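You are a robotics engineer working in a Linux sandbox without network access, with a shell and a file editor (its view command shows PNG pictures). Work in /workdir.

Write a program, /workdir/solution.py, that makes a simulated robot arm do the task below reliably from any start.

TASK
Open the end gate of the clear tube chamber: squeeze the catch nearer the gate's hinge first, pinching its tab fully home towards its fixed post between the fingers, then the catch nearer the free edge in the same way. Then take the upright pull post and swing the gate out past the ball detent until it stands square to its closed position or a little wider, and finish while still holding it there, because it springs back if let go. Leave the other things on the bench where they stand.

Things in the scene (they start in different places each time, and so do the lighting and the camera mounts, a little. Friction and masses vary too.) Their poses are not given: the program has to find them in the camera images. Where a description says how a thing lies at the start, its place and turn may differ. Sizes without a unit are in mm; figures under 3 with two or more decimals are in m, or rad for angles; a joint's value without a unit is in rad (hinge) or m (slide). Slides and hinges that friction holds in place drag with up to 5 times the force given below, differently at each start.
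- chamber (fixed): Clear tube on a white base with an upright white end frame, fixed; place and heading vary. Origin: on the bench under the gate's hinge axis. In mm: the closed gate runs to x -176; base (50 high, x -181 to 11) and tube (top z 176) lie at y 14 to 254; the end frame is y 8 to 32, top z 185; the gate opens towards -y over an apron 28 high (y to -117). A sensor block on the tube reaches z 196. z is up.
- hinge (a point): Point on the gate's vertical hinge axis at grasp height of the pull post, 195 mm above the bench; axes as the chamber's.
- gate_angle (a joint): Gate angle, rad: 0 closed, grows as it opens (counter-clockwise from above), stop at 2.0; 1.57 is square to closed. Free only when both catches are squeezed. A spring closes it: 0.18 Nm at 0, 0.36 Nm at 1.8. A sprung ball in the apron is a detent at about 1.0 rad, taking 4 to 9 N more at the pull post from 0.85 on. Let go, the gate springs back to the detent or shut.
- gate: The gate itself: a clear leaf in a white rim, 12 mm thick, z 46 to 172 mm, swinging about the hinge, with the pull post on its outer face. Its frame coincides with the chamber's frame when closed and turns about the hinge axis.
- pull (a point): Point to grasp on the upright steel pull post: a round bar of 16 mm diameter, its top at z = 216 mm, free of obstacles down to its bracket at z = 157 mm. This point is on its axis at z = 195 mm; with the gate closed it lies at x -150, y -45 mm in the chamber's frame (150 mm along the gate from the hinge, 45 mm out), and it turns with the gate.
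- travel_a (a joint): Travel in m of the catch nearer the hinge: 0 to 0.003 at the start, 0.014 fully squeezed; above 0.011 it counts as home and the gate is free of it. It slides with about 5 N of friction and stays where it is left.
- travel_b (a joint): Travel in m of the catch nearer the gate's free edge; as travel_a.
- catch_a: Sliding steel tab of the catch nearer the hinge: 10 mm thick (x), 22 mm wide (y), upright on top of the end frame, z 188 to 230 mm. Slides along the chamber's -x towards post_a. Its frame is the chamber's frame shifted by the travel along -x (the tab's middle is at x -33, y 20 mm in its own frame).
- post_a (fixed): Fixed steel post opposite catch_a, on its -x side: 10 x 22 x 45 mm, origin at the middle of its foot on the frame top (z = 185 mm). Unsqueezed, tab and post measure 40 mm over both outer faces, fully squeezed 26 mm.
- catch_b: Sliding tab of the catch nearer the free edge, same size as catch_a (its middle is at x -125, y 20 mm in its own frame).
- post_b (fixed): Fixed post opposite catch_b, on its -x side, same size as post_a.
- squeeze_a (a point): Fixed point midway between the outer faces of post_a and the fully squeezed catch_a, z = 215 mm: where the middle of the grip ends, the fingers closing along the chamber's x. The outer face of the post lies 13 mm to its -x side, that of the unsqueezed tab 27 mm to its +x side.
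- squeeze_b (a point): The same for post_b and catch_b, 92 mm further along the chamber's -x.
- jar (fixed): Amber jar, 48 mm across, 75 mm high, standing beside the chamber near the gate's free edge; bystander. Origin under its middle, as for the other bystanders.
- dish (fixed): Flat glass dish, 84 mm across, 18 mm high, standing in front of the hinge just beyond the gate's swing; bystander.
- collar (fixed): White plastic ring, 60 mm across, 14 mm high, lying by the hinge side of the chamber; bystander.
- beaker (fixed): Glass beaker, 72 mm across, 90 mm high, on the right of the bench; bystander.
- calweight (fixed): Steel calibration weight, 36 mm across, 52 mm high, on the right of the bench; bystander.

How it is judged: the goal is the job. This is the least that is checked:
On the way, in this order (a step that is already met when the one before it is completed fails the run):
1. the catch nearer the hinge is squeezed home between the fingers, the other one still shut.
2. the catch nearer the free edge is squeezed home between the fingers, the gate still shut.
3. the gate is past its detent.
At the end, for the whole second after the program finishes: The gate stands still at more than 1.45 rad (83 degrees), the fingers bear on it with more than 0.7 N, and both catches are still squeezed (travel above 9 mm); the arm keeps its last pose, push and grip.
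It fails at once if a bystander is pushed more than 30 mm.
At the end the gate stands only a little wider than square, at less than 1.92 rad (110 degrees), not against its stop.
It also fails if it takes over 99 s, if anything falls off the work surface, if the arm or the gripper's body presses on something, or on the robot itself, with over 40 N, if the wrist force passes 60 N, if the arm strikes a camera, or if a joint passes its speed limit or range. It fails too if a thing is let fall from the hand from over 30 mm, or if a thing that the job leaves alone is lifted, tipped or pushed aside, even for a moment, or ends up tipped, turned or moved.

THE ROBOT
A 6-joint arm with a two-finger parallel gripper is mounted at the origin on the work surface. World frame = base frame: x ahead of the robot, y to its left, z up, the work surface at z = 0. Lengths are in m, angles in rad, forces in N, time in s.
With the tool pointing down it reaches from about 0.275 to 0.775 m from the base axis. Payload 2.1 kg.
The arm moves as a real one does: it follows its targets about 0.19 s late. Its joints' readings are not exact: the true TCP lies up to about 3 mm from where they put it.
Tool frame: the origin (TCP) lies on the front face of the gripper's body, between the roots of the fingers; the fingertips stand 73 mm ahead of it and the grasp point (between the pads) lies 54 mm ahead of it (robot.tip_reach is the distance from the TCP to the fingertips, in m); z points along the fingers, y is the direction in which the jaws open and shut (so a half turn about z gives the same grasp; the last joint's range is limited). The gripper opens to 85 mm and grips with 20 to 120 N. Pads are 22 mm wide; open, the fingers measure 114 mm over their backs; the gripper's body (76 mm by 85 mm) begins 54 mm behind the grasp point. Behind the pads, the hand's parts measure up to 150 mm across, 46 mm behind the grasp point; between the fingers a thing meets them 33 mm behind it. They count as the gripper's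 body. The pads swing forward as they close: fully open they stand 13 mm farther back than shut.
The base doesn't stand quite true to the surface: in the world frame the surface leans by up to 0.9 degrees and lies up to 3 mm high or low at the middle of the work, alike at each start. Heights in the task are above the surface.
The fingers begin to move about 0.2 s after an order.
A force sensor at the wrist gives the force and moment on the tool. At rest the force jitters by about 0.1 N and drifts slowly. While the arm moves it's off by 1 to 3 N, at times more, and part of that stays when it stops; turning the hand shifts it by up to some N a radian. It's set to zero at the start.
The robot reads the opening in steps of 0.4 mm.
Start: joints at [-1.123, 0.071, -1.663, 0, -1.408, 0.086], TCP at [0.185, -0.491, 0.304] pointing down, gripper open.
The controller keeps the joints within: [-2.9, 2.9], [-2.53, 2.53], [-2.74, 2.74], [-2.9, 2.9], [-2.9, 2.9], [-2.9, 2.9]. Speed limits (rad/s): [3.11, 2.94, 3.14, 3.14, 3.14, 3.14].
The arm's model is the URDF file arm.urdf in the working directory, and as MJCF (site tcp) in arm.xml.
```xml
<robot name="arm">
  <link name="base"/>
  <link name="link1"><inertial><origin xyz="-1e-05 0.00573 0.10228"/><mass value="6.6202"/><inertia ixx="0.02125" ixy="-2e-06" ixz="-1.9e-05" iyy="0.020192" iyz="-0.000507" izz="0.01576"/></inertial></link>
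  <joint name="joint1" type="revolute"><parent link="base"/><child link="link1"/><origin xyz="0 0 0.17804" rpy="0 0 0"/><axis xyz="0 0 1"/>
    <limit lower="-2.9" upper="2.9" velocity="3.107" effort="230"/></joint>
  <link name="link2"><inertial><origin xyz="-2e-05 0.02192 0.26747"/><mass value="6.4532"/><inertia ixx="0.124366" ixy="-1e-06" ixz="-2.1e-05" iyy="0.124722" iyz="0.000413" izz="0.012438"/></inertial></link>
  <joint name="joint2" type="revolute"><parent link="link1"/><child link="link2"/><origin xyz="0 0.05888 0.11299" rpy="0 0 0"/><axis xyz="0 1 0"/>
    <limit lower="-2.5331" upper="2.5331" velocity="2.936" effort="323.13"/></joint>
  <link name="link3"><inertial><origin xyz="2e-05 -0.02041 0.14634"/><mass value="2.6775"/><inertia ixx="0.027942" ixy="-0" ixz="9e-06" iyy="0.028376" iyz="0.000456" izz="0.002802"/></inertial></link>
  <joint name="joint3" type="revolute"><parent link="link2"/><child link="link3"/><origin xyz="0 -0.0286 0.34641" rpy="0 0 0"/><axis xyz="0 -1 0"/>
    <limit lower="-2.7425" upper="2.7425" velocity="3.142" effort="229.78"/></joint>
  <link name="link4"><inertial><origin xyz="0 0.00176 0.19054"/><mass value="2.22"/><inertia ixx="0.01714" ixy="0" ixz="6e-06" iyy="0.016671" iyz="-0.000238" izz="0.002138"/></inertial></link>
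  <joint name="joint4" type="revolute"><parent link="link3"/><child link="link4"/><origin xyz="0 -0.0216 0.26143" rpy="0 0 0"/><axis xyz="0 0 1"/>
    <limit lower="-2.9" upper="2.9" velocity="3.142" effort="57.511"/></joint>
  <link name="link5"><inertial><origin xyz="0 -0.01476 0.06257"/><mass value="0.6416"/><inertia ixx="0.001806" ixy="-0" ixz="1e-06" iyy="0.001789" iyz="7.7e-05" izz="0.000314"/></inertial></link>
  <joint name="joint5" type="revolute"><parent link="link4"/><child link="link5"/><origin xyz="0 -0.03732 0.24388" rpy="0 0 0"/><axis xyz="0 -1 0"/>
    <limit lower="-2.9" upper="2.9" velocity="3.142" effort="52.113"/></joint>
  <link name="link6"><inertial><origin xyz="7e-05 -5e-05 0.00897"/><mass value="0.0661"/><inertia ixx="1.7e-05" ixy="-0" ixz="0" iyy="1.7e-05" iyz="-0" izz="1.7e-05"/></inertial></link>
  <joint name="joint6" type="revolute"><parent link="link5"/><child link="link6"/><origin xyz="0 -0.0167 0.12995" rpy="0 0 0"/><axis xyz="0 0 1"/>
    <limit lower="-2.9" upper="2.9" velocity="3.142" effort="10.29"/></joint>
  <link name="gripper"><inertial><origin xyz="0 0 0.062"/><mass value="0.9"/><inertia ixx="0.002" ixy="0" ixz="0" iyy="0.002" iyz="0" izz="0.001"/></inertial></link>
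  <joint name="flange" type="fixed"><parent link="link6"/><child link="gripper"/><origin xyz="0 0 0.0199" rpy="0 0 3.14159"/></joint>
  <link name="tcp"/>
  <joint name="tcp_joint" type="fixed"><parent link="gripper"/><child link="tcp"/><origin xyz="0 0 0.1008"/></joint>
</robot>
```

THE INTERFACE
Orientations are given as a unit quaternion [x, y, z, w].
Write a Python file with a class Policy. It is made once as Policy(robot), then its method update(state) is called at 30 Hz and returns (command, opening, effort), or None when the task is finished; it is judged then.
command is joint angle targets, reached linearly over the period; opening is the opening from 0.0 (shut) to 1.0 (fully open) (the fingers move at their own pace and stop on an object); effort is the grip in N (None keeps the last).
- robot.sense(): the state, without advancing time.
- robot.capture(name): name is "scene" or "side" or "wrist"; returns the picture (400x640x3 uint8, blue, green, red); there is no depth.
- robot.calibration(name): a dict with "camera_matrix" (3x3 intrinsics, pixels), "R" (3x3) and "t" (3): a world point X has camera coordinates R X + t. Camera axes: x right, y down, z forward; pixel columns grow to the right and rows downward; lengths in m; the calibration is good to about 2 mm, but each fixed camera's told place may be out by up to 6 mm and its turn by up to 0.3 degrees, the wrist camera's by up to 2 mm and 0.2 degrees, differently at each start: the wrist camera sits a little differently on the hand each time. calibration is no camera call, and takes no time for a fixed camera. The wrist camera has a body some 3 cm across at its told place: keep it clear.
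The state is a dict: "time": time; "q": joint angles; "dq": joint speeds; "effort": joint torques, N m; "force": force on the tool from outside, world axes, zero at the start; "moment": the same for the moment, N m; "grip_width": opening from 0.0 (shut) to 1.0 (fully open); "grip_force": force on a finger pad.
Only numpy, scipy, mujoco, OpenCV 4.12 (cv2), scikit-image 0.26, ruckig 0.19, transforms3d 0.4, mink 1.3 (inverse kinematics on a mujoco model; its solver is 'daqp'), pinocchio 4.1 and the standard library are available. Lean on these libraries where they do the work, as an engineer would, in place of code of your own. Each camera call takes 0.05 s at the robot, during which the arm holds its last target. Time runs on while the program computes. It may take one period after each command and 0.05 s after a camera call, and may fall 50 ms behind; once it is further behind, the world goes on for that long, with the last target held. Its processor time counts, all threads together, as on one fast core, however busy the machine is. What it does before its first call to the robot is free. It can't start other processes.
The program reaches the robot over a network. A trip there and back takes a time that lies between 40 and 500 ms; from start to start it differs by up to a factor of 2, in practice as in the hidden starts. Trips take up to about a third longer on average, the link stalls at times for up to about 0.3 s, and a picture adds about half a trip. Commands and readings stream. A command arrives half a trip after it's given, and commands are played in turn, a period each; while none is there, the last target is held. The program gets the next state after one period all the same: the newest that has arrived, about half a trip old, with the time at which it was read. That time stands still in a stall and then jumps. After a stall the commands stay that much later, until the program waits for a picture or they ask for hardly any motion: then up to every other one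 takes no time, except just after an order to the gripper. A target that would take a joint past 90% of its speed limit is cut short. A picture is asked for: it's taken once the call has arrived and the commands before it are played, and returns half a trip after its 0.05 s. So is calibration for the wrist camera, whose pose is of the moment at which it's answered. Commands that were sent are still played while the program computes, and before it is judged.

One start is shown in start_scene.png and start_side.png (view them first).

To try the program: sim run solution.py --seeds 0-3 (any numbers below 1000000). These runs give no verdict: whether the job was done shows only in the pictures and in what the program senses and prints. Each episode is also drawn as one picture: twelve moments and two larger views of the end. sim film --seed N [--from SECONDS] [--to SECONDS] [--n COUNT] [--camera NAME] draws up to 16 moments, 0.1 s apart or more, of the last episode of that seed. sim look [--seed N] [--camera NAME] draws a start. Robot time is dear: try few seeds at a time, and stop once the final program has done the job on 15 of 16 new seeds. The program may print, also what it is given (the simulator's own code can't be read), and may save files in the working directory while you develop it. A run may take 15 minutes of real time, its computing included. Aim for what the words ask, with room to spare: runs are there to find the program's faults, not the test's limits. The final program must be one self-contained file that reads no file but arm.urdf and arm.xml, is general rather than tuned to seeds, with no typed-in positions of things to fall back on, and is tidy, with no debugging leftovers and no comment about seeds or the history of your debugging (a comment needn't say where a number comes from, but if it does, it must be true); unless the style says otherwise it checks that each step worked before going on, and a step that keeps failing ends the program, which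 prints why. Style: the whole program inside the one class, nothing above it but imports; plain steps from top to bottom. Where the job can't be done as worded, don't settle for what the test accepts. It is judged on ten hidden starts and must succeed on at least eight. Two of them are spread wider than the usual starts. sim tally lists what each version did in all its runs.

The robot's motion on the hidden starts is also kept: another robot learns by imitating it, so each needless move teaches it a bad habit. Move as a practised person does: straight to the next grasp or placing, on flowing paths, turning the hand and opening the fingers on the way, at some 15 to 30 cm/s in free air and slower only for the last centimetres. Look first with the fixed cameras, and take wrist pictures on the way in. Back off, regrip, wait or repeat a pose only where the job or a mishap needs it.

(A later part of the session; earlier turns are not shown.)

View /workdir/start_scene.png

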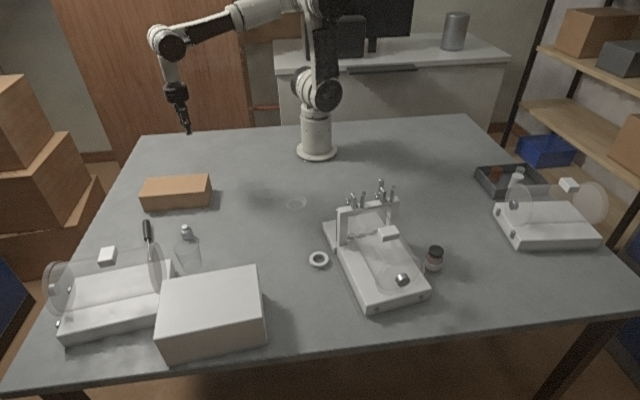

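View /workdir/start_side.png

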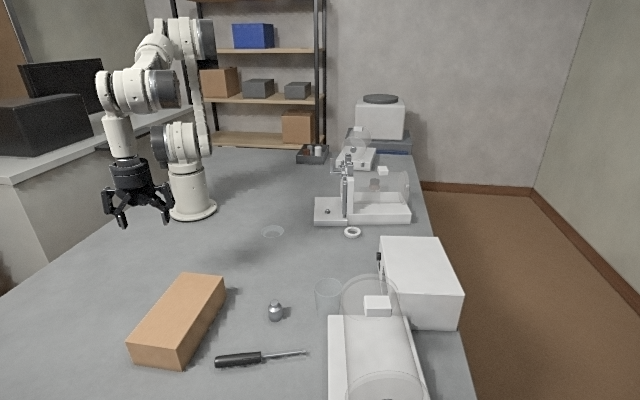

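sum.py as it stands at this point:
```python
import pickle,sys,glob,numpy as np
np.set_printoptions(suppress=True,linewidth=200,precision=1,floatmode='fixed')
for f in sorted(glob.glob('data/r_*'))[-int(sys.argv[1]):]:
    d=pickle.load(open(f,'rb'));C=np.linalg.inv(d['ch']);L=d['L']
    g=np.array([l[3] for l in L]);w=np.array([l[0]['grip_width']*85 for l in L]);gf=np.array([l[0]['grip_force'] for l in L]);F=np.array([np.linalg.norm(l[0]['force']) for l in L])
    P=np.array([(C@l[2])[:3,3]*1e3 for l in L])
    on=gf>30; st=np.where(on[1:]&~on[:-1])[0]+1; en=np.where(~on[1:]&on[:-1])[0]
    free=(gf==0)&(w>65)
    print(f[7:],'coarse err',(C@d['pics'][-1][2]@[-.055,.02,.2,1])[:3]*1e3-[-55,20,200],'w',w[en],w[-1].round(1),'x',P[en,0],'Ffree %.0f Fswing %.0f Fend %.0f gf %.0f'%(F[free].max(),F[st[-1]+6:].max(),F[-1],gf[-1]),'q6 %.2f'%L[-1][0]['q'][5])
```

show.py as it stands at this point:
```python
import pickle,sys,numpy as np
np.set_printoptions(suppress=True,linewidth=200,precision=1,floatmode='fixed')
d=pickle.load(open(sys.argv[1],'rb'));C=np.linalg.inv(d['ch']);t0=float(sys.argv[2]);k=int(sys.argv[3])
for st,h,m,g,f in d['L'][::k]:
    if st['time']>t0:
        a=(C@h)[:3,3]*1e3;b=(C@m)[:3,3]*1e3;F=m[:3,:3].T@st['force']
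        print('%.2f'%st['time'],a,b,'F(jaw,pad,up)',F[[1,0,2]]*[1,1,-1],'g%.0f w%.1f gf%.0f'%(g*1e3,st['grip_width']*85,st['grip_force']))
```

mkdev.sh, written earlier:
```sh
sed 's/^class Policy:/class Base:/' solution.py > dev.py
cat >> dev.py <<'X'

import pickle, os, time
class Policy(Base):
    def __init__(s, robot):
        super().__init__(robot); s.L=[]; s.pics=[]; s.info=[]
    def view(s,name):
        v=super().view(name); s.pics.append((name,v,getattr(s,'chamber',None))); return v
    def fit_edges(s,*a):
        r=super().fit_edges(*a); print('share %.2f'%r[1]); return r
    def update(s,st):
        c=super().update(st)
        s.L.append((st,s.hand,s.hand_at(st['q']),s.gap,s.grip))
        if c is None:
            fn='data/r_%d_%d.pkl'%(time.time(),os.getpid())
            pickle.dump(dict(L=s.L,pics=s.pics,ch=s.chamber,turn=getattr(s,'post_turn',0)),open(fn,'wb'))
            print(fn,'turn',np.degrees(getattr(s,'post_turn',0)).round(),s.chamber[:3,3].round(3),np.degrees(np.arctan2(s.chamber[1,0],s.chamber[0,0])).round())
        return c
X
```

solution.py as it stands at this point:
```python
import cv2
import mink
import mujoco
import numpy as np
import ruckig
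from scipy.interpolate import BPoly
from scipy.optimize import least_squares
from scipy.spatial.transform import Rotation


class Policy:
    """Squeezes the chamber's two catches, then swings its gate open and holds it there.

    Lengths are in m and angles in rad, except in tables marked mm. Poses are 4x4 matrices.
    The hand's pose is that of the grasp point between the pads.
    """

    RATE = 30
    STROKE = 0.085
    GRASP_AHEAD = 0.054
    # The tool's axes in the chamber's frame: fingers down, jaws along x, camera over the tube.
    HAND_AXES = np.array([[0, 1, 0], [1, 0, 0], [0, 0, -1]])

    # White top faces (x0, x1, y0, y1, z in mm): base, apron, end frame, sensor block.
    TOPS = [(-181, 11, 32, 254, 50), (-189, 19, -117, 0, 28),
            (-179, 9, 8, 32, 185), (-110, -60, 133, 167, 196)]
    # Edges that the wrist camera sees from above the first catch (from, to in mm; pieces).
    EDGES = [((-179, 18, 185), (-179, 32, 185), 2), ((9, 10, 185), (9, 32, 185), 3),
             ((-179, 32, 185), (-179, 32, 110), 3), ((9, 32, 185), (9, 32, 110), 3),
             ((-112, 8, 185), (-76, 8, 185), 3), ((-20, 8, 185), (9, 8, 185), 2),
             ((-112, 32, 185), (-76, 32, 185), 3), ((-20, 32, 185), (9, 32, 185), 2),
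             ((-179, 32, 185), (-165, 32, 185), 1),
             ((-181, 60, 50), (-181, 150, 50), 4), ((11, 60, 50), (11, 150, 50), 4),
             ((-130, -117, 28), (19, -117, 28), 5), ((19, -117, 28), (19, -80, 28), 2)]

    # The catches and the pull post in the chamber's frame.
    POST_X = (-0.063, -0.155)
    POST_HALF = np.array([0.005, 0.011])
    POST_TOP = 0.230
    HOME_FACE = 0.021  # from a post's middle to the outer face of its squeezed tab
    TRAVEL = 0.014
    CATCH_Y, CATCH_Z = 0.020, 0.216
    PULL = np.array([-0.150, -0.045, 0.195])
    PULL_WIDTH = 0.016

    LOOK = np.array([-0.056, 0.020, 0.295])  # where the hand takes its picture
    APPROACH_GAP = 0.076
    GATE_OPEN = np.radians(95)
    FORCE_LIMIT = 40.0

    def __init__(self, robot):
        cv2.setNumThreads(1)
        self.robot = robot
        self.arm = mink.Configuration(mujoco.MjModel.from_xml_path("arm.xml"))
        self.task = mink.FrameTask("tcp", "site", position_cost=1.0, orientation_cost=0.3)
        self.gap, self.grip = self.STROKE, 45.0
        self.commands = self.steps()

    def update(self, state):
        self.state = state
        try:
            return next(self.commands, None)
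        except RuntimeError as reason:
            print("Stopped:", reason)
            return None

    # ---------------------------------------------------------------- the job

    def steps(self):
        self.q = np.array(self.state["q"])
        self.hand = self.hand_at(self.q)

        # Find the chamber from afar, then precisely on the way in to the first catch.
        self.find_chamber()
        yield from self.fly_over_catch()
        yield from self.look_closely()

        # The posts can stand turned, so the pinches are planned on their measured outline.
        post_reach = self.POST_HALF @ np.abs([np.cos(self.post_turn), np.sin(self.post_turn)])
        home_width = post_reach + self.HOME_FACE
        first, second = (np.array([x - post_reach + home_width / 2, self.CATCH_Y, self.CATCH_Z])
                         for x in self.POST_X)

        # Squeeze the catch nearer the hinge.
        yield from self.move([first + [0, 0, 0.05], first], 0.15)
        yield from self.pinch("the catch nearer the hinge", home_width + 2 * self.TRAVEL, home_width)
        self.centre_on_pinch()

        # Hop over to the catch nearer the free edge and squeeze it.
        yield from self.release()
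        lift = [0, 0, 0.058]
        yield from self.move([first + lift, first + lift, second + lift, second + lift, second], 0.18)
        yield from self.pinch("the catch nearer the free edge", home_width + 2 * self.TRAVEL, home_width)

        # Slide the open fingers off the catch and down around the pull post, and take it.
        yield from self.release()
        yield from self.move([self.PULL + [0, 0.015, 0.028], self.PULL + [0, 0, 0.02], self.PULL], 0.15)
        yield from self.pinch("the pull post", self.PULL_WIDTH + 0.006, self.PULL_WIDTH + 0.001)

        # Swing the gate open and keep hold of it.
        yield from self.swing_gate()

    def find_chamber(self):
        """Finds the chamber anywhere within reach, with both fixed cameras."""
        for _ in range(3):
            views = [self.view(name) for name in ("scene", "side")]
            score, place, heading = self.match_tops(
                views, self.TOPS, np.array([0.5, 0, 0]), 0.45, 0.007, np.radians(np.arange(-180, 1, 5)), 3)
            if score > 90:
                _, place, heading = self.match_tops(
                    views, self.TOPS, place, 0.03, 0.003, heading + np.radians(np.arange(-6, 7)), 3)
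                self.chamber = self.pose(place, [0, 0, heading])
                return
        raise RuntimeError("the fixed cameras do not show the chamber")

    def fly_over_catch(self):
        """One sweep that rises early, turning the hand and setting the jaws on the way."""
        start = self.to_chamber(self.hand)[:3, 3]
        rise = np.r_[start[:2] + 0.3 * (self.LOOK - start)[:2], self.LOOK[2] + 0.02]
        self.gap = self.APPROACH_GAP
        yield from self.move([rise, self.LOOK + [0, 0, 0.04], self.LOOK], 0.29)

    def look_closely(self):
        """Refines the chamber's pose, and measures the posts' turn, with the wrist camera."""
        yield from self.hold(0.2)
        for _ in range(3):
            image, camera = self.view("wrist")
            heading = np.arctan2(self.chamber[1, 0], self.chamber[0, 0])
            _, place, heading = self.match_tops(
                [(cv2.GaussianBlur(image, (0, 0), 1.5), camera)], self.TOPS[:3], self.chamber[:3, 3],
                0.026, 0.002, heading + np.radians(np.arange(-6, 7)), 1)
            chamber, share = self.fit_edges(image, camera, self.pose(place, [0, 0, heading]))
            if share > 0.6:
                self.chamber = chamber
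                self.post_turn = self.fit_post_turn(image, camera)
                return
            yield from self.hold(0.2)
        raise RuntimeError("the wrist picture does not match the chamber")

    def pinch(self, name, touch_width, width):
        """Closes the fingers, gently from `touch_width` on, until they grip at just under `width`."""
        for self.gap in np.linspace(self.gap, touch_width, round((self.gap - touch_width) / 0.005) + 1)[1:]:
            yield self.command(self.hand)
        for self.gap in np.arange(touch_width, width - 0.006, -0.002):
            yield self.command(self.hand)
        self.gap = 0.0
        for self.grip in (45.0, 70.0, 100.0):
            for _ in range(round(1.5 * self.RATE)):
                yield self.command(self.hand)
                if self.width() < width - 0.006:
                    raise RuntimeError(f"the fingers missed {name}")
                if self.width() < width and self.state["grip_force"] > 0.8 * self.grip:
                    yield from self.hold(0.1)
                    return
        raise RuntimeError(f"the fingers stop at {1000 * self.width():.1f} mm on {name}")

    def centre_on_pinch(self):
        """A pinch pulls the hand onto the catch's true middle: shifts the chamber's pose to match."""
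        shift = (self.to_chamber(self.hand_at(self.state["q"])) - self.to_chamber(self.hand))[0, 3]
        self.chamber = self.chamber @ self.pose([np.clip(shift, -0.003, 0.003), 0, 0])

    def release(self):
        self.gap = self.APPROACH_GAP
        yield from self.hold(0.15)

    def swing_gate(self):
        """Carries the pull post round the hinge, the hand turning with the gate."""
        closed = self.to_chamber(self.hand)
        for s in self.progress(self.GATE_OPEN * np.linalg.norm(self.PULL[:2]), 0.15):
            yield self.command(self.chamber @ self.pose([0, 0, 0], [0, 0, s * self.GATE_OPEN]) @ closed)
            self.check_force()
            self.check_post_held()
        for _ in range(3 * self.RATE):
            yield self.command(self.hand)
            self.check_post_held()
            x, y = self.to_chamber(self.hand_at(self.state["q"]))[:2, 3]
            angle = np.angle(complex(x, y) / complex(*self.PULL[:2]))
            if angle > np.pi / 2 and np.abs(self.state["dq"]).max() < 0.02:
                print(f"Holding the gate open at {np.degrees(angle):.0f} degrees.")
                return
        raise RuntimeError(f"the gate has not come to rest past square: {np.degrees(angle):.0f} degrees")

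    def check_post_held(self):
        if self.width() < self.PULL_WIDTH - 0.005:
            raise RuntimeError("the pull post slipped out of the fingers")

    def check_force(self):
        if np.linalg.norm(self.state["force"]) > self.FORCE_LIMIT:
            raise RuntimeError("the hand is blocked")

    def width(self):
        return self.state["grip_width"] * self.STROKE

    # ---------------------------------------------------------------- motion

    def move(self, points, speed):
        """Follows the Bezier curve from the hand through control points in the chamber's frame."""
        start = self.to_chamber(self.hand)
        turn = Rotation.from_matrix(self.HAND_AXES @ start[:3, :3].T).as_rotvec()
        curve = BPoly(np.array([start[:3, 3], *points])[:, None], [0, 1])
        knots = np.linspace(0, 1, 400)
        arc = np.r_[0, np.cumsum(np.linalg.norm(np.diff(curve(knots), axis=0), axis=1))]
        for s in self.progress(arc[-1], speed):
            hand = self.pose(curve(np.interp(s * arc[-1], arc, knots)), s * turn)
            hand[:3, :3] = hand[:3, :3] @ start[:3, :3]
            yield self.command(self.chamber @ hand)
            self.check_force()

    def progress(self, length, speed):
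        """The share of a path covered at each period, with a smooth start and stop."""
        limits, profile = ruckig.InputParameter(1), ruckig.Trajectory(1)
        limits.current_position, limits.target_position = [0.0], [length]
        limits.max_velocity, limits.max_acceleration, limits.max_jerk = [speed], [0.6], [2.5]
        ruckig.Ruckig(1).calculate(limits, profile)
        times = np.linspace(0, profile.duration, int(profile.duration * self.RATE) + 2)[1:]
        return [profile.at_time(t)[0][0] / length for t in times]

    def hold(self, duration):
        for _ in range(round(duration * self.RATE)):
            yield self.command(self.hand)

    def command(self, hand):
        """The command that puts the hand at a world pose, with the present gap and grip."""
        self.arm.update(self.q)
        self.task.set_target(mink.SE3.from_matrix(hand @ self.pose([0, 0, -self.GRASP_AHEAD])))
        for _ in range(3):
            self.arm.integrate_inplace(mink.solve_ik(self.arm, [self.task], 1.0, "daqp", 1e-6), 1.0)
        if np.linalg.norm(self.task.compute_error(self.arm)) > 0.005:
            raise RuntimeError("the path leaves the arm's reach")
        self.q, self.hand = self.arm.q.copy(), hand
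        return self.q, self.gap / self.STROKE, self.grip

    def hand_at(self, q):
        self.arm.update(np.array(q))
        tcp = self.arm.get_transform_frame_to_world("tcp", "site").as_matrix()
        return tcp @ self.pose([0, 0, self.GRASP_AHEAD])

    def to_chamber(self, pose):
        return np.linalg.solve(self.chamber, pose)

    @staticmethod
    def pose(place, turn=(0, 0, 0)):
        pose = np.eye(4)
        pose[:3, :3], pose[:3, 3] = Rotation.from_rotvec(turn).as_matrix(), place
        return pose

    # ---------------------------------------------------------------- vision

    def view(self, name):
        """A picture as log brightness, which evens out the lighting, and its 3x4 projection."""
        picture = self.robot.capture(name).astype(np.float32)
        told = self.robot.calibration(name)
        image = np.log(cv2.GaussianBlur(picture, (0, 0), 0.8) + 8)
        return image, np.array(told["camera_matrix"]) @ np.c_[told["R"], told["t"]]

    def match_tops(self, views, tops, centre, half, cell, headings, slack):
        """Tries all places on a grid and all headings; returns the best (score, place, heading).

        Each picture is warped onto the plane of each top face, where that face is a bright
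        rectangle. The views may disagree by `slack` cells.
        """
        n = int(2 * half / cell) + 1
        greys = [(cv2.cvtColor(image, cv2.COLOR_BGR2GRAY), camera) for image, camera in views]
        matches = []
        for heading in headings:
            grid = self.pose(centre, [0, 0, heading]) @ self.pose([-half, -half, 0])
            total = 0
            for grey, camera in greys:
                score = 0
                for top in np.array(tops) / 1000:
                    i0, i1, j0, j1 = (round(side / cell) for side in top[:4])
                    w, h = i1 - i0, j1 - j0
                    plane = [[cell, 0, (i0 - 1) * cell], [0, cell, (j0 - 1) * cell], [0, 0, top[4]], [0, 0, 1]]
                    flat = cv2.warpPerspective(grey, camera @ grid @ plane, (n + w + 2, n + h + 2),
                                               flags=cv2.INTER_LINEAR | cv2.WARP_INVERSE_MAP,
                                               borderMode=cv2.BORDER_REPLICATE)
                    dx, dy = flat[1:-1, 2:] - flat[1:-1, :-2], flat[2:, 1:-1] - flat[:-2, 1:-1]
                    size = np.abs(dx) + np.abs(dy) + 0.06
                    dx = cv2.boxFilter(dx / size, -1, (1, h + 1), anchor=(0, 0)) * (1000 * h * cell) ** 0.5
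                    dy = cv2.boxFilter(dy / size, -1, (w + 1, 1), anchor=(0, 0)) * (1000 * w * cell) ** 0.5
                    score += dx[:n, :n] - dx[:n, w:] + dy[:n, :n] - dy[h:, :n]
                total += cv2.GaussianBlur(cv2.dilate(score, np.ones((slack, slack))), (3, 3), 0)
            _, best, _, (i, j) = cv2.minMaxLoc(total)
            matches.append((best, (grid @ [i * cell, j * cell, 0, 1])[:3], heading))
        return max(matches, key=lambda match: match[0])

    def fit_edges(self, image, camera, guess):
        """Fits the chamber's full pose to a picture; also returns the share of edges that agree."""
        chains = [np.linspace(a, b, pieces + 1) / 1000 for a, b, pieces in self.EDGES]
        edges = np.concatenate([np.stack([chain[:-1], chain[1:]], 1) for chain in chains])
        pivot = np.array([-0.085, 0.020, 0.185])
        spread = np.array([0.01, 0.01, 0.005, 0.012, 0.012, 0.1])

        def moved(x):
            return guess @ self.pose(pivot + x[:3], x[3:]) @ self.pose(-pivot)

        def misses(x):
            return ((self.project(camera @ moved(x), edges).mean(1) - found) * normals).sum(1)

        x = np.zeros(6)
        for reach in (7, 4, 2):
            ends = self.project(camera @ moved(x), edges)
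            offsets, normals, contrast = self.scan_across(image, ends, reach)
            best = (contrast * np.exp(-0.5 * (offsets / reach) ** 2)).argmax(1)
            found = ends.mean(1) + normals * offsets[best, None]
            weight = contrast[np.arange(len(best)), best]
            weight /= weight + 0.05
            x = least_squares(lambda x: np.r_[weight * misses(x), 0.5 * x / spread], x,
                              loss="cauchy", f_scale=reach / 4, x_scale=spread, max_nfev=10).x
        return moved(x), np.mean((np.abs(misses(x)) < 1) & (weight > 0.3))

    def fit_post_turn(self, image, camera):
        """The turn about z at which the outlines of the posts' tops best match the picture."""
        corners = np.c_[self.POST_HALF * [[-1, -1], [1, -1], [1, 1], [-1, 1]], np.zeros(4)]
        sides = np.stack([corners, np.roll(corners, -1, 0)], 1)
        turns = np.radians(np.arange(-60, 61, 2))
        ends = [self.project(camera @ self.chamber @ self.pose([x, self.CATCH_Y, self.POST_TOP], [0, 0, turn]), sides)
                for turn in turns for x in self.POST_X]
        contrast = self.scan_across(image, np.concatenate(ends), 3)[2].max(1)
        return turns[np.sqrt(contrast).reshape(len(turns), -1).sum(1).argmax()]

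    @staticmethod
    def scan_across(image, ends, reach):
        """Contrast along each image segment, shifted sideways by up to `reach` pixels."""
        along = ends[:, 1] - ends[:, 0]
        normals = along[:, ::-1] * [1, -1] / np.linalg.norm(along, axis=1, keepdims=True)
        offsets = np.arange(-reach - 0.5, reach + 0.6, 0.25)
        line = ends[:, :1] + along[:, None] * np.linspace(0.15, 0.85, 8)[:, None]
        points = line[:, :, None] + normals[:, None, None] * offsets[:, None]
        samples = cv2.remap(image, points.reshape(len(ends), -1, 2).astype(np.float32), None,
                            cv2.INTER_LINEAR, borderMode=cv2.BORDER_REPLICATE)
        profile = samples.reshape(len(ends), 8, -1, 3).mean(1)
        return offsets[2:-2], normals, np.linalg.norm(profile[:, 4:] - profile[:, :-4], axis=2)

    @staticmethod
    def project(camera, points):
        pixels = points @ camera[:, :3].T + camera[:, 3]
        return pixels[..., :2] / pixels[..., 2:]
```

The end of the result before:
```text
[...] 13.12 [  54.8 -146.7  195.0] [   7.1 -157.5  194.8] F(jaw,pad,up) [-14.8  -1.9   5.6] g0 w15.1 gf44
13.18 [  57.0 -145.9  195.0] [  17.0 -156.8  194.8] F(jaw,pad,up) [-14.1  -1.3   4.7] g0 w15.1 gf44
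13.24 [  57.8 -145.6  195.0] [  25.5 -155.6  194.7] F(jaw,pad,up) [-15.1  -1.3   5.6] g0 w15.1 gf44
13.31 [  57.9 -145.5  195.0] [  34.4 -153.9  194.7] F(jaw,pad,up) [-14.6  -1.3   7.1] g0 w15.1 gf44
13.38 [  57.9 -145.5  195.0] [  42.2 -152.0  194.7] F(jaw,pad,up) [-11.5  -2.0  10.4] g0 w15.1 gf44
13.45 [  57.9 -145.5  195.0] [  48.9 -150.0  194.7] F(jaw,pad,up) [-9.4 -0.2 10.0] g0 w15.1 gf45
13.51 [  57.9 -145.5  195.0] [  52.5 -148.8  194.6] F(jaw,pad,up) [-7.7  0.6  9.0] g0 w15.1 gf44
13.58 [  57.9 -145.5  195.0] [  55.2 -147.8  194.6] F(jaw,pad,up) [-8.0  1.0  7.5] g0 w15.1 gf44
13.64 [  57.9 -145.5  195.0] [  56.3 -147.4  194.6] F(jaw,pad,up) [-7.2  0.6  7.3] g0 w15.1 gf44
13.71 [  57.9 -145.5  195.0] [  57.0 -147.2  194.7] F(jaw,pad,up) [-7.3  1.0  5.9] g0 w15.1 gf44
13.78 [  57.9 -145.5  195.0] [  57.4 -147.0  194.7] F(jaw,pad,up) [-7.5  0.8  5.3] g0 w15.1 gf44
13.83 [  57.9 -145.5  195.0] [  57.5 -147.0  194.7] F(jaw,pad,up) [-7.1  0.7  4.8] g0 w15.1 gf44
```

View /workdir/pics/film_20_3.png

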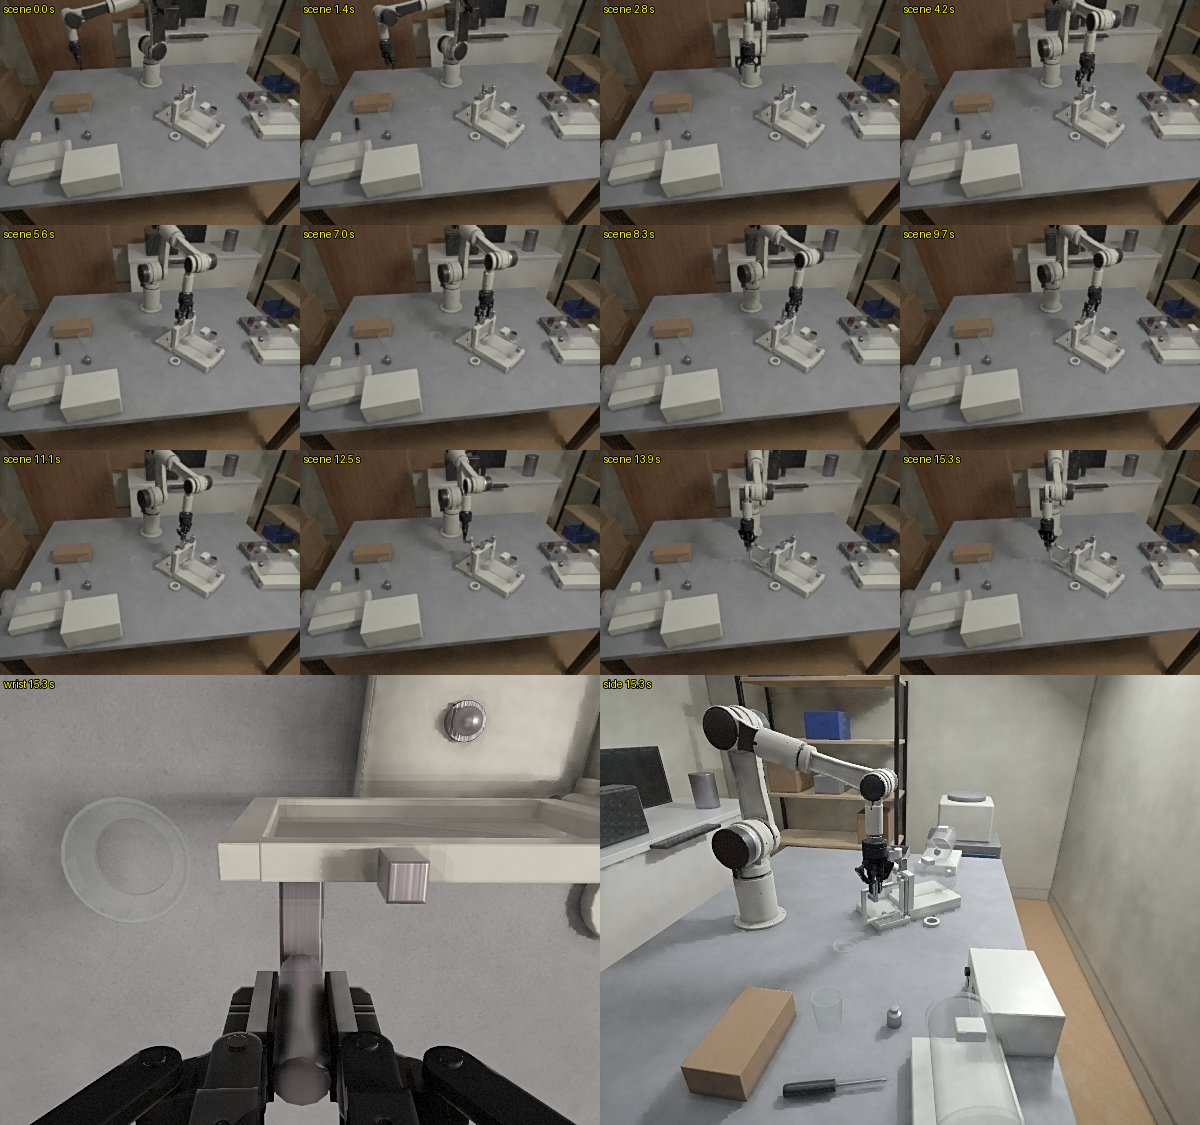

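```bash
cd /workdir; python - <<'E'
s=open('solution.py').read()
def rep(a,b):
    global s
    assert s.count(a)==1,a
    s=s.replace(a,b)
rep('''        for self.gap in np.linspace(self.gap, touch_width, round((self.gap - touch_width) / 0.005) + 1)[1:]:
            yield self.command(self.hand)
        for self.gap in np.arange(touch_width, width - 0.006, -0.002):
            yield self.command(self.hand)
        self.gap = 0.0
        for self.grip in (45.0, 70.0, 100.0):
''','''        while self.gap > touch_width:
            self.gap = max(self.gap - 0.005, touch_width)
            yield self.command(self.hand)
        # The pads swing forward as they close: the hand backs up as much, so they do not scrape.
        start = self.hand
        while self.gap > width - 0.006:
            self.gap -= 0.002
            swing = self.PAD_SWING * (touch_width ** 2 - max(self.gap, width) ** 2) / self.STROKE ** 2
            yield self.command(start @ self.pose([0, 0, -swing]))
        self.gap = 0.0
        for grip in self.GRIPS:
            self.grip = grip
''')
rep("    GRASP_AHEAD = 0.054\n","    GRASP_AHEAD = 0.054\n    PAD_SWING = 0.013\n    WRIST_RANGE = 2.75  # how far the last joint is used, short of its limit\n")
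rep("    FORCE_LIMIT = 40.0\n","    GRIPS = (45.0, 70.0, 100.0)  # N, tried in turn until a pinch closes\n    FORCE_LIMIT = 45.0\n")
rep("self.STROKE, 45.0","self.STROKE, self.GRIPS[0]")
rep("        self.gap = self.APPROACH_GAP\n        yield from self.hold(0.15)","        self.gap, self.grip = self.APPROACH_GAP, self.GRIPS[0]\n        yield from self.hold(0.15)")
rep("0.020, 0.216","0.020, 0.214")
rep('''        yield from self.hold(0.2)
        for _ in range(3):
''','''        for _ in range(3):
            yield from self.hold(0.3)
''')
rep('''                return
            yield from self.hold(0.2)
''','''                return
''')
rep('''        for s in self.progress(self.GATE_OPEN * np.linalg.norm(self.PULL[:2]), 0.15):
            yield self.command(self.chamber @ self.pose([0, 0, 0], [0, 0, s * self.GATE_OPEN]) @ closed)
''','''        # Whatever turn the last joint has no room for, the round post makes between the pads.
        end = self.chamber @ self.pose([0, 0, 0], [0, 0, self.GATE_OPEN]) @ closed
        base_turn = np.arctan2(end[1, 3], end[0, 3]) - np.arctan2(self.hand[1, 3], self.hand[0, 3])
        twist = max(0.0, self.GATE_OPEN - base_turn - self.q[5] - self.WRIST_RANGE)
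        for s in self.progress(self.GATE_OPEN * np.linalg.norm(self.PULL[:2]), 0.14):
            gate = self.chamber @ self.pose([0, 0, 0], [0, 0, s * self.GATE_OPEN])
            yield self.command(gate @ closed @ self.pose([0, 0, 0], [0, 0, s * twist]))
''')
open('solution.py','w').write(s)
E
cat > kin.py <<'E'
import numpy as np,itertools,pickle,glob
from solution import Policy
q0=np.array([-1.123,0.071,-1.663,0,-1.408,0.086])
class K(Policy):
    def find_chamber(s): s.chamber=s.C
    def look_closely(s): s.post_turn=-.6; yield from s.hold(.1)
import io,contextlib
for x,y,h in itertools.product((.48,.73),(-.18,.25),(-115,-30)):
    p=K(None);p.C=p.pose([x,y,0],[0,0,np.radians(h)]);Q=[q0];n=0
    with contextlib.redirect_stdout(io.StringIO()) as o:
      while True:
        w=max(p.gap,.029 if p.hand[2,3]>.205 else .015) if n else .085
        c=p.update(dict(q=Q[-1],dq=np.zeros(6),force=np.zeros(3),grip_width=w/.085,grip_force=45));n+=1
        if c is None:break
        Q.append(c[0])
    Q=np.array(Q);print(x,y,h,n,o.getvalue().strip(),'q6',Q[:,5].min().round(2),Q[:,5].max().round(2),'vmax',(abs(np.diff(Q,axis=0)).max(0)*30).round(1))
# fixed-camera scores, both and singly
for f in sorted(glob.glob('data/g*')):
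    d=pickle.load(open(f,'rb'))
    class R:
        capture=lambda s,n:d[n]
        calibration=lambda s,n:d[n+'_c']
    p=Policy(R());V=[p.view(n) for n in('scene','side')]
    print([(round(r[0]),r[1][:2].round(2).tolist(),round(np.degrees(r[2]))) for r in [p.match_tops(v,p.TOPS,np.array([.5,0,0]),.45,.007,np.radians(np.arange(-180,1,5)),3) for v in (V,V[:1],V[1:])]])
E
python kin.py
sh mkdev.sh; sed 's/WRIST_RANGE = 2.75/WRIST_RANGE = 1.9/' dev.py > dev_twist.py; sim run dev_twist.py --seeds 3;  sim run dev.py --seeds 6,10; python sum.py 3
```

```text
0.48 -0.18 -115 334 Holding the gate open at 95 degrees. q6 -1.58 0.48 vmax [0.6 0.4 0.4 0.  0.3 1.3]
0.48 -0.18 -30 329 Holding the gate open at 95 degrees. q6 -2.8 0.09 vmax [0.7 0.5 0.5 0.  0.3 1. ]
0.48 0.25 -115 371 Holding the gate open at 95 degrees. q6 -0.44 1.18 vmax [0.8 0.6 0.6 0.  0.3 1. ]
0.48 0.25 -30 369 Holding the gate open at 95 degrees. q6 -2.4 0.09 vmax [0.9 0.6 0.5 0.  0.3 1.3]
0.73 -0.18 -115 354 Holding the gate open at 95 degrees. q6 -1.44 0.46 vmax [0.5 2.5 4.1 0.  1.5 1.1]
0.73 -0.18 -30 347 Holding the gate open at 95 degrees. q6 -2.77 0.09 vmax [0.6 0.6 0.8 0.  0.3 0.9]
0.73 0.25 -115 110 Stopped: the path leaves the arm's reach q6 0.09 0.87 vmax [0.7 2.9 4.7 0.  1.8 0.4]
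0.73 0.25 -30 380 Holding the gate open at 95 degrees. q6 -2.51 0.09 vmax [0.7 0.8 1.  0.  0.4 1.1]
[(141, [0.6, 0.0], -95), (80, [0.59, 0.01], -95), (64, [0.6, -0.0], -95)]
[(141, [0.58, 0.17], -55), (65, [0.59, 0.18], -55), (78, [0.59, 0.17], -55)]
[(149, [0.64, 0.08], -80), (77, [0.64, 0.08], -80), (72, [0.64, 0.08], -80)]
[(140, [0.54, 0.06], -50), (77, [0.54, 0.07], -50), (70, [0.54, 0.05], -50)]
[(156, [0.66, -0.03], -85), (81, [0.66, -0.03], -85), (78, [0.66, -0.05], -85)]
[(145, [0.69, 0.02], -70), (70, [0.69, 0.02], -70), (77, [0.68, 0.02], -70)]
[(137, [0.62, -0.04], -60), (60, [0.63, -0.04], -60), (77, [0.62, -0.05], -60)]
[(140, [0.57, 0.05], -65), (73, [0.58, 0.06], -65), (68, [0.57, 0.04], -65)]
[(136, [0.68, 0.06], -75), (68, [0.68, 0.06], -75), (68, [0.68, 0.06], -75)]
[(130, [0.62, 0.16], -60), (70, [0.63, 0.17], -60), (66, [0.62, 0.16], -60)]
[(123, [0.63, -0.11], -90), (67, [0.63, -0.11], -90), (58, [0.62, -0.11], -90)]
[(132, [0.57, 0.03], -70), (71, [0.57, 0.02], -70), (65, [0.58, 0.03], -65)]
seed 3: ran (15.39 s, 0.12 s of it while the program computed)
  peaks (forces smoothed over 0.04 s; joint_speed as a share of its limit): {'wrist_N': 25.37, 'joint_speed': 0.31}
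  printed:
    share 1.00
    Holding the gate open at 94 degrees.
    data/r_1799222978_8031.pkl turn -34.0 [ 0.537  0.066 -0.003] -51.0
seed 3 drawn, picture: /workdir/pics/film_21_3.png
1 run
seed 6: ran (15.37 s, 0.11 s of it while the program computed)
  peaks (forces smoothed over 0.04 s; joint_speed as a share of its limit): {'wrist_N': 16.94, 'joint_speed': 0.37}
  printed:
    share 0.86
    Holding the gate open at 95 degrees.
    data/r_1799223000_8497.pkl turn -34.0 [ 0.62  -0.038 -0.004] -61.0
seed 10: ran (15.21 s, 0.12 s of it while the program computed)
  peaks (forces smoothed over 0.04 s; joint_speed as a share of its limit): {'wrist_N': 15.41, 'joint_speed': 0.37}
  printed:
    share 0.92
    Holding the gate open at 95 degrees.
    data/r_1799223000_8499.pkl turn -34.0 [ 0.624 -0.11  -0.007] -92.0
seed 6 drawn, picture: /workdir/pics/film_23_6.png
seed 10 drawn, picture: /workdir/pics/film_23_10.png
2 run
1799222978_8031.pkl coarse err [7.8 1.2 1.8] w [29.2 29.2] 15.1 x [ -57.6 -149.7] Ffree 4 Fswing 29 Fend 23 gf 45 q6 -1.91
1799223000_8497.pkl coarse err [3.4 1.5 2.8] w [29.2 29.2] 15.1 x [ -57.7 -149.7] Ffree 4 Fswing 20 Fend 8 gf 44 q6 -2.39
1799223000_8499.pkl coarse err [-6.6  0.9  6.0] w [29.5 29.5] 15.1 x [ -57.6 -149.6] Ffree 3 Fswing 12 Fend 5 gf 45 q6 -1.87
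```

View /workdir/pics/film_21_3.png

```bash
cd /workdir; sed -n 1,215p solution.py; python show.py data/r_1799222978_8031.pkl 11 4
```

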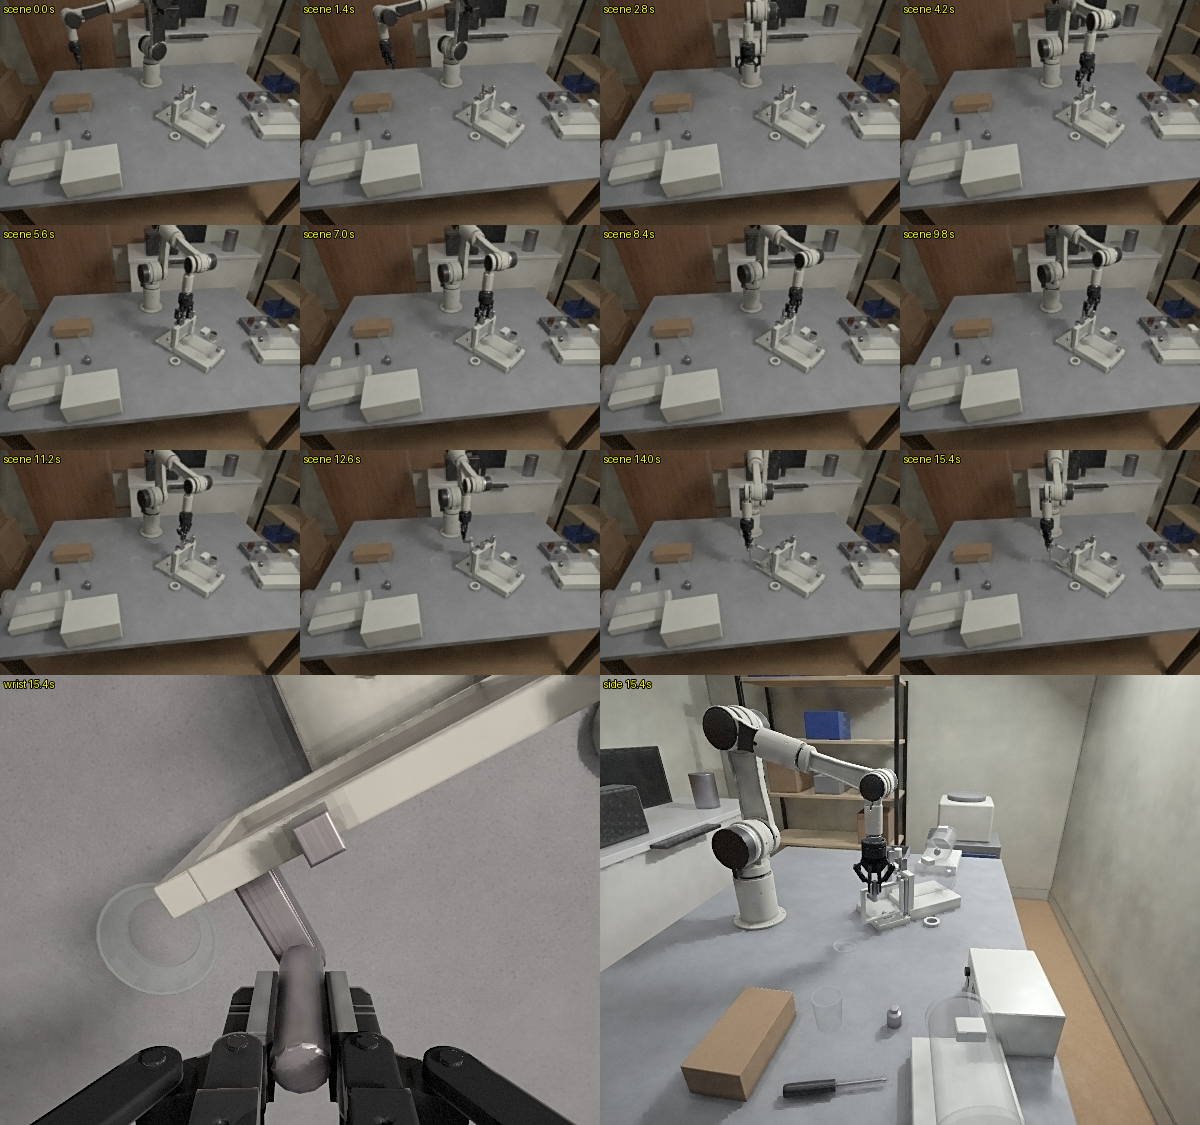

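```text
import cv2
import mink
import mujoco
import numpy as np
import ruckig
from scipy.interpolate import BPoly
from scipy.optimize import least_squares
from scipy.spatial.transform import Rotation


class Policy:
    """Squeezes the chamber's two catches, then swings its gate open and holds it there.

    Lengths are in m and angles in rad, except in tables marked mm. Poses are 4x4 matrices.
    The hand's pose is that of the grasp point between the pads.
    """

    RATE = 30
    STROKE = 0.085
    GRASP_AHEAD = 0.054
    PAD_SWING = 0.013
    WRIST_RANGE = 2.75  # how far the last joint is used, short of its limit
    # The tool's axes in the chamber's frame: fingers down, jaws along x, camera over the tube.
    HAND_AXES = np.array([[0, 1, 0], [1, 0, 0], [0, 0, -1]])

    # White top faces (x0, x1, y0, y1, z in mm): base, apron, end frame, sensor block.
    TOPS = [(-181, 11, 32, 254, 50), (-189, 19, -117, 0, 28),
            (-179, 9, 8, 32, 185), (-110, -60, 133, 167, 196)]
    # Edges that the wrist camera sees from above the first catch (from, to in mm; pieces).
    EDGES = [((-179, 18, 185), (-179, 32, 185), 2), ((9, 10, 185), (9, 32, 185), 3),
             ((-179, 32, 185), (-179, 32, 110), 3), ((9, 32, 185), (9, 32, 110), 3),
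             ((-112, 8, 185), (-76, 8, 185), 3), ((-20, 8, 185), (9, 8, 185), 2),
             ((-112, 32, 185), (-76, 32, 185), 3), ((-20, 32, 185), (9, 32, 185), 2),
             ((-179, 32, 185), (-165, 32, 185), 1),
             ((-181, 60, 50), (-181, 150, 50), 4), ((11, 60, 50), (11, 150, 50), 4),
             ((-130, -117, 28), (19, -117, 28), 5), ((19, -117, 28), (19, -80, 28), 2)]

    # The catches and the pull post in the chamber's frame.
    POST_X = (-0.063, -0.155)
    POST_HALF = np.array([0.005, 0.011])
    POST_TOP = 0.230
    HOME_FACE = 0.021  # from a post's middle to the outer face of its squeezed tab
    TRAVEL = 0.014
    CATCH_Y, CATCH_Z = 0.020, 0.214
    PULL = np.array([-0.150, -0.045, 0.195])
    PULL_WIDTH = 0.016

    LOOK = np.array([-0.056, 0.020, 0.295])  # where the hand takes its picture
    APPROACH_GAP = 0.076
    GATE_OPEN = np.radians(95)
    GRIPS = (45.0, 70.0, 100.0)  # N, tried in turn until a pinch closes
    FORCE_LIMIT = 45.0

    def __init__(self, robot):
        cv2.setNumThreads(1)
        self.robot = robot
        self.arm = mink.Configuration(mujoco.MjModel.from_xml_path("arm.xml"))
        self.task = mink.FrameTask("tcp", "site", position_cost=1.0, orientation_cost=0.3)
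        self.gap, self.grip = self.STROKE, self.GRIPS[0]
        self.commands = self.steps()

    def update(self, state):
        self.state = state
        try:
            return next(self.commands, None)
        except RuntimeError as reason:
            print("Stopped:", reason)
            return None

    # ---------------------------------------------------------------- the job

    def steps(self):
        self.q = np.array(self.state["q"])
        self.hand = self.hand_at(self.q)

        # Find the chamber from afar, then precisely on the way in to the first catch.
        self.find_chamber()
        yield from self.fly_over_catch()
        yield from self.look_closely()

        # The posts can stand turned, so the pinches are planned on their measured outline.
        post_reach = self.POST_HALF @ np.abs([np.cos(self.post_turn), np.sin(self.post_turn)])
        home_width = post_reach + self.HOME_FACE
        first, second = (np.array([x - post_reach + home_width / 2, self.CATCH_Y, self.CATCH_Z])
                         for x in self.POST_X)

        # Squeeze the catch nearer the hinge.
        yield from self.move([first + [0, 0, 0.05], first], 0.15)
        yield from self.pinch("the catch nearer the hinge", home_width + 2 * self.TRAVEL, home_width)
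        self.centre_on_pinch()

        # Hop over to the catch nearer the free edge and squeeze it.
        yield from self.release()
        lift = [0, 0, 0.058]
        yield from self.move([first + lift, first + lift, second + lift, second + lift, second], 0.18)
        yield from self.pinch("the catch nearer the free edge", home_width + 2 * self.TRAVEL, home_width)

        # Slide the open fingers off the catch and down around the pull post, and take it.
        yield from self.release()
        yield from self.move([self.PULL + [0, 0.015, 0.028], self.PULL + [0, 0, 0.02], self.PULL], 0.15)
        yield from self.pinch("the pull post", self.PULL_WIDTH + 0.006, self.PULL_WIDTH + 0.001)

        # Swing the gate open and keep hold of it.
        yield from self.swing_gate()

    def find_chamber(self):
        """Finds the chamber anywhere within reach, with both fixed cameras."""
        for _ in range(3):
            views = [self.view(name) for name in ("scene", "side")]
            score, place, heading = self.match_tops(
                views, self.TOPS, np.array([0.5, 0, 0]), 0.45, 0.007, np.radians(np.arange(-180, 1, 5)), 3)
            if score > 90:
                _, place, heading = self.match_tops(
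                    views, self.TOPS, place, 0.03, 0.003, heading + np.radians(np.arange(-6, 7)), 3)
                self.chamber = self.pose(place, [0, 0, heading])
                return
        raise RuntimeError("the fixed cameras do not show the chamber")

    def fly_over_catch(self):
        """One sweep that rises early, turning the hand and setting the jaws on the way."""
        start = self.to_chamber(self.hand)[:3, 3]
        rise = np.r_[start[:2] + 0.3 * (self.LOOK - start)[:2], self.LOOK[2] + 0.02]
        self.gap = self.APPROACH_GAP
        yield from self.move([rise, self.LOOK + [0, 0, 0.04], self.LOOK], 0.29)

    def look_closely(self):
        """Refines the chamber's pose, and measures the posts' turn, with the wrist camera."""
        for _ in range(3):
            yield from self.hold(0.3)
            image, camera = self.view("wrist")
            heading = np.arctan2(self.chamber[1, 0], self.chamber[0, 0])
            _, place, heading = self.match_tops(
                [(cv2.GaussianBlur(image, (0, 0), 1.5), camera)], self.TOPS[:3], self.chamber[:3, 3],
                0.026, 0.002, heading + np.radians(np.arange(-6, 7)), 1)
            chamber, share = self.fit_edges(image, camera, self.pose(place, [0, 0, heading]))
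            if share > 0.6:
                self.chamber = chamber
                self.post_turn = self.fit_post_turn(image, camera)
                return
        raise RuntimeError("the wrist picture does not match the chamber")

    def pinch(self, name, touch_width, width):
        """Closes the fingers, gently from `touch_width` on, until they grip at just under `width`."""
        while self.gap > touch_width:
            self.gap = max(self.gap - 0.005, touch_width)
            yield self.command(self.hand)
        # The pads swing forward as they close: the hand backs up as much, so they do not scrape.
        start = self.hand
        while self.gap > width - 0.006:
            self.gap -= 0.002
            swing = self.PAD_SWING * (touch_width ** 2 - max(self.gap, width) ** 2) / self.STROKE ** 2
            yield self.command(start @ self.pose([0, 0, -swing]))
        self.gap = 0.0
        for grip in self.GRIPS:
            self.grip = grip
            for _ in range(round(1.5 * self.RATE)):
                yield self.command(self.hand)
                if self.width() < width - 0.006:
                    raise RuntimeError(f"the fingers missed {name}")
                if self.width() < width and self.state["grip_force"] > 0.8 * self.grip:
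                    yield from self.hold(0.1)
                    return
        raise RuntimeError(f"the fingers stop at {1000 * self.width():.1f} mm on {name}")

    def centre_on_pinch(self):
        """A pinch pulls the hand onto the catch's true middle: shifts the chamber's pose to match."""
        shift = (self.to_chamber(self.hand_at(self.state["q"])) - self.to_chamber(self.hand))[0, 3]
        self.chamber = self.chamber @ self.pose([np.clip(shift, -0.003, 0.003), 0, 0])

    def release(self):
        self.gap, self.grip = self.APPROACH_GAP, self.GRIPS[0]
        yield from self.hold(0.15)

    def swing_gate(self):
        """Carries the pull post round the hinge, the hand turning with the gate."""
        closed = self.to_chamber(self.hand)
        # Whatever turn the last joint has no room for, the round post makes between the pads.
        end = self.chamber @ self.pose([0, 0, 0], [0, 0, self.GATE_OPEN]) @ closed
        base_turn = np.arctan2(end[1, 3], end[0, 3]) - np.arctan2(self.hand[1, 3], self.hand[0, 3])
        twist = max(0.0, self.GATE_OPEN - base_turn - self.q[5] - self.WRIST_RANGE)
        for s in self.progress(self.GATE_OPEN * np.linalg.norm(self.PULL[:2]), 0.14):
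            gate = self.chamber @ self.pose([0, 0, 0], [0, 0, s * self.GATE_OPEN])
            yield self.command(gate @ closed @ self.pose([0, 0, 0], [0, 0, s * twist]))
            self.check_force()
            self.check_post_held()
        for _ in range(3 * self.RATE):
            yield self.command(self.hand)
            self.check_post_held()
            x, y = self.to_chamber(self.hand_at(self.state["q"]))[:2, 3]
            angle = np.angle(complex(x, y) / complex(*self.PULL[:2]))
            if angle > np.pi / 2 and np.abs(self.state["dq"]).max() < 0.02:
                print(f"Holding the gate open at {np.degrees(angle):.0f} degrees.")
                return
        raise RuntimeError(f"the gate has not come to rest past square: {np.degrees(angle):.0f} degrees")

    def check_post_held(self):
        if self.width() < self.PULL_WIDTH - 0.005:
            raise RuntimeError("the pull post slipped out of the fingers")

    def check_force(self):
        if np.linalg.norm(self.state["force"]) > self.FORCE_LIMIT:
            raise RuntimeError("the hand is blocked")

    def width(self):
        return self.state["grip_width"] * self.STROKE

    # ---------------------------------------------------------------- motion

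    def move(self, points, speed):
        """Follows the Bezier curve from the hand through control points in the chamber's frame."""
        start = self.to_chamber(self.hand)
        turn = Rotation.from_matrix(self.HAND_AXES @ start[:3, :3].T).as_rotvec()
        curve = BPoly(np.array([start[:3, 3], *points])[:, None], [0, 1])
        knots = np.linspace(0, 1, 400)
        arc = np.r_[0, np.cumsum(np.linalg.norm(np.diff(curve(knots), axis=0), axis=1))]
11.03 [-150.0  -45.0  195.4] [-150.1  -44.9  195.0] F(jaw,pad,up) [-5.4 -2.1  3.0] g0 w16.2 gf2
11.16 [-150.0  -45.0  195.4] [-150.4  -44.9  195.1] F(jaw,pad,up) [-2.2 -1.0  7.0] g0 w15.1 gf44
11.30 [-149.4  -46.8  195.4] [-150.4  -44.9  195.1] F(jaw,pad,up) [-2.1 -1.1  7.0] g0 w15.1 gf44
11.44 [-146.5  -55.4  195.4] [-150.4  -44.9  195.1] F(jaw,pad,up) [-2.2 -1.1  7.0] g0 w15.1 gf44
11.57 [-139.9  -70.4  195.4] [-150.3  -45.3  195.1] F(jaw,pad,up) [-4.2 -0.3  4.9] g0 w15.1 gf44
11.70 [-130.5  -86.5  195.4] [-149.0  -49.2  195.1] F(jaw,pad,up) [-6.1  0.2  6.7] g0 w15.1 gf44
11.83 [-119.3 -101.4  195.4] [-145.3  -59.4  195.1] F(jaw,pad,up) [-8.5  1.5  4.6] g0 w15.1 gf44
11.97 [-106.5 -114.8  195.4] [-138.6  -73.7  195.2] F(jaw,pad,up) [-11.8   3.0   2.0] g0 w15.1 gf44
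12.11 [ -92.1 -126.7  195.4] [-128.7  -90.2  195.2] F(jaw,pad,up) [-14.3   0.5   4.6] g0 w15.1 gf44
12.23 [ -76.4 -136.7  195.4] [-118.0 -104.0  195.1] F(jaw,pad,up) [-16.1  -1.6   6.2] g0 w15.1 gf45
12.37 [ -59.7 -144.8  195.4] [-105.0 -117.4  195.1] F(jaw,pad,up) [-18.5  -1.6   6.9] g0 w15.1 gf45
12.51 [ -42.1 -150.9  195.4] [ -89.6 -129.8  195.1] F(jaw,pad,up) [-19.6  -3.3   9.6] g0 w15.1 gf45
12.63 [ -23.9 -154.8  195.4] [ -74.8 -139.2  195.0] F(jaw,pad,up) [-15.4  -1.9   8.7] g0 w15.1 gf45
12.77 [  -5.3 -156.5  195.4] [ -58.4 -147.1  195.0] F(jaw,pad,up) [-24.6   7.8  12.7] g0 w15.1 gf46
12.89 [  13.3 -156.0  195.4] [ -42.0 -152.8  195.0] F(jaw,pad,up) [-19.2  -3.5  10.1] g0 w15.1 gf46
12.99 [  31.7 -153.4  195.4] [ -27.8 -156.3  195.0] F(jaw,pad,up) [-19.3  -5.7   9.9] g0 w15.1 gf46
13.18 [  47.6 -149.2  195.4] [  -2.2 -159.1  195.0] F(jaw,pad,up) [-20.8  -8.2   8.3] g0 w15.1 gf46
13.30 [  56.1 -146.2  195.4] [  15.4 -158.7  194.9] F(jaw,pad,up) [-24.1 -11.0   8.1] g0 w15.1 gf46
13.44 [  57.9 -145.5  195.4] [  34.5 -156.0  194.9] F(jaw,pad,up) [-22.0 -10.2   8.6] g0 w15.1 gf46
13.57 [  57.9 -145.5  195.4] [  48.2 -152.6  194.9] F(jaw,pad,up) [-21.9 -10.4   9.9] g0 w15.1 gf46
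13.70 [  57.9 -145.5  195.4] [  54.7 -150.6  194.8] F(jaw,pad,up) [-20.2  -9.8  10.9] g0 w15.1 gf46
13.82 [  57.9 -145.5  195.4] [  56.8 -149.8  194.9] F(jaw,pad,up) [-19.5  -9.7   8.6] g0 w15.1 gf45
13.97 [  57.9 -145.5  195.4] [  57.4 -149.6  194.9] F(jaw,pad,up) [-19.6  -9.3   6.8] g0 w15.1 gf45
```

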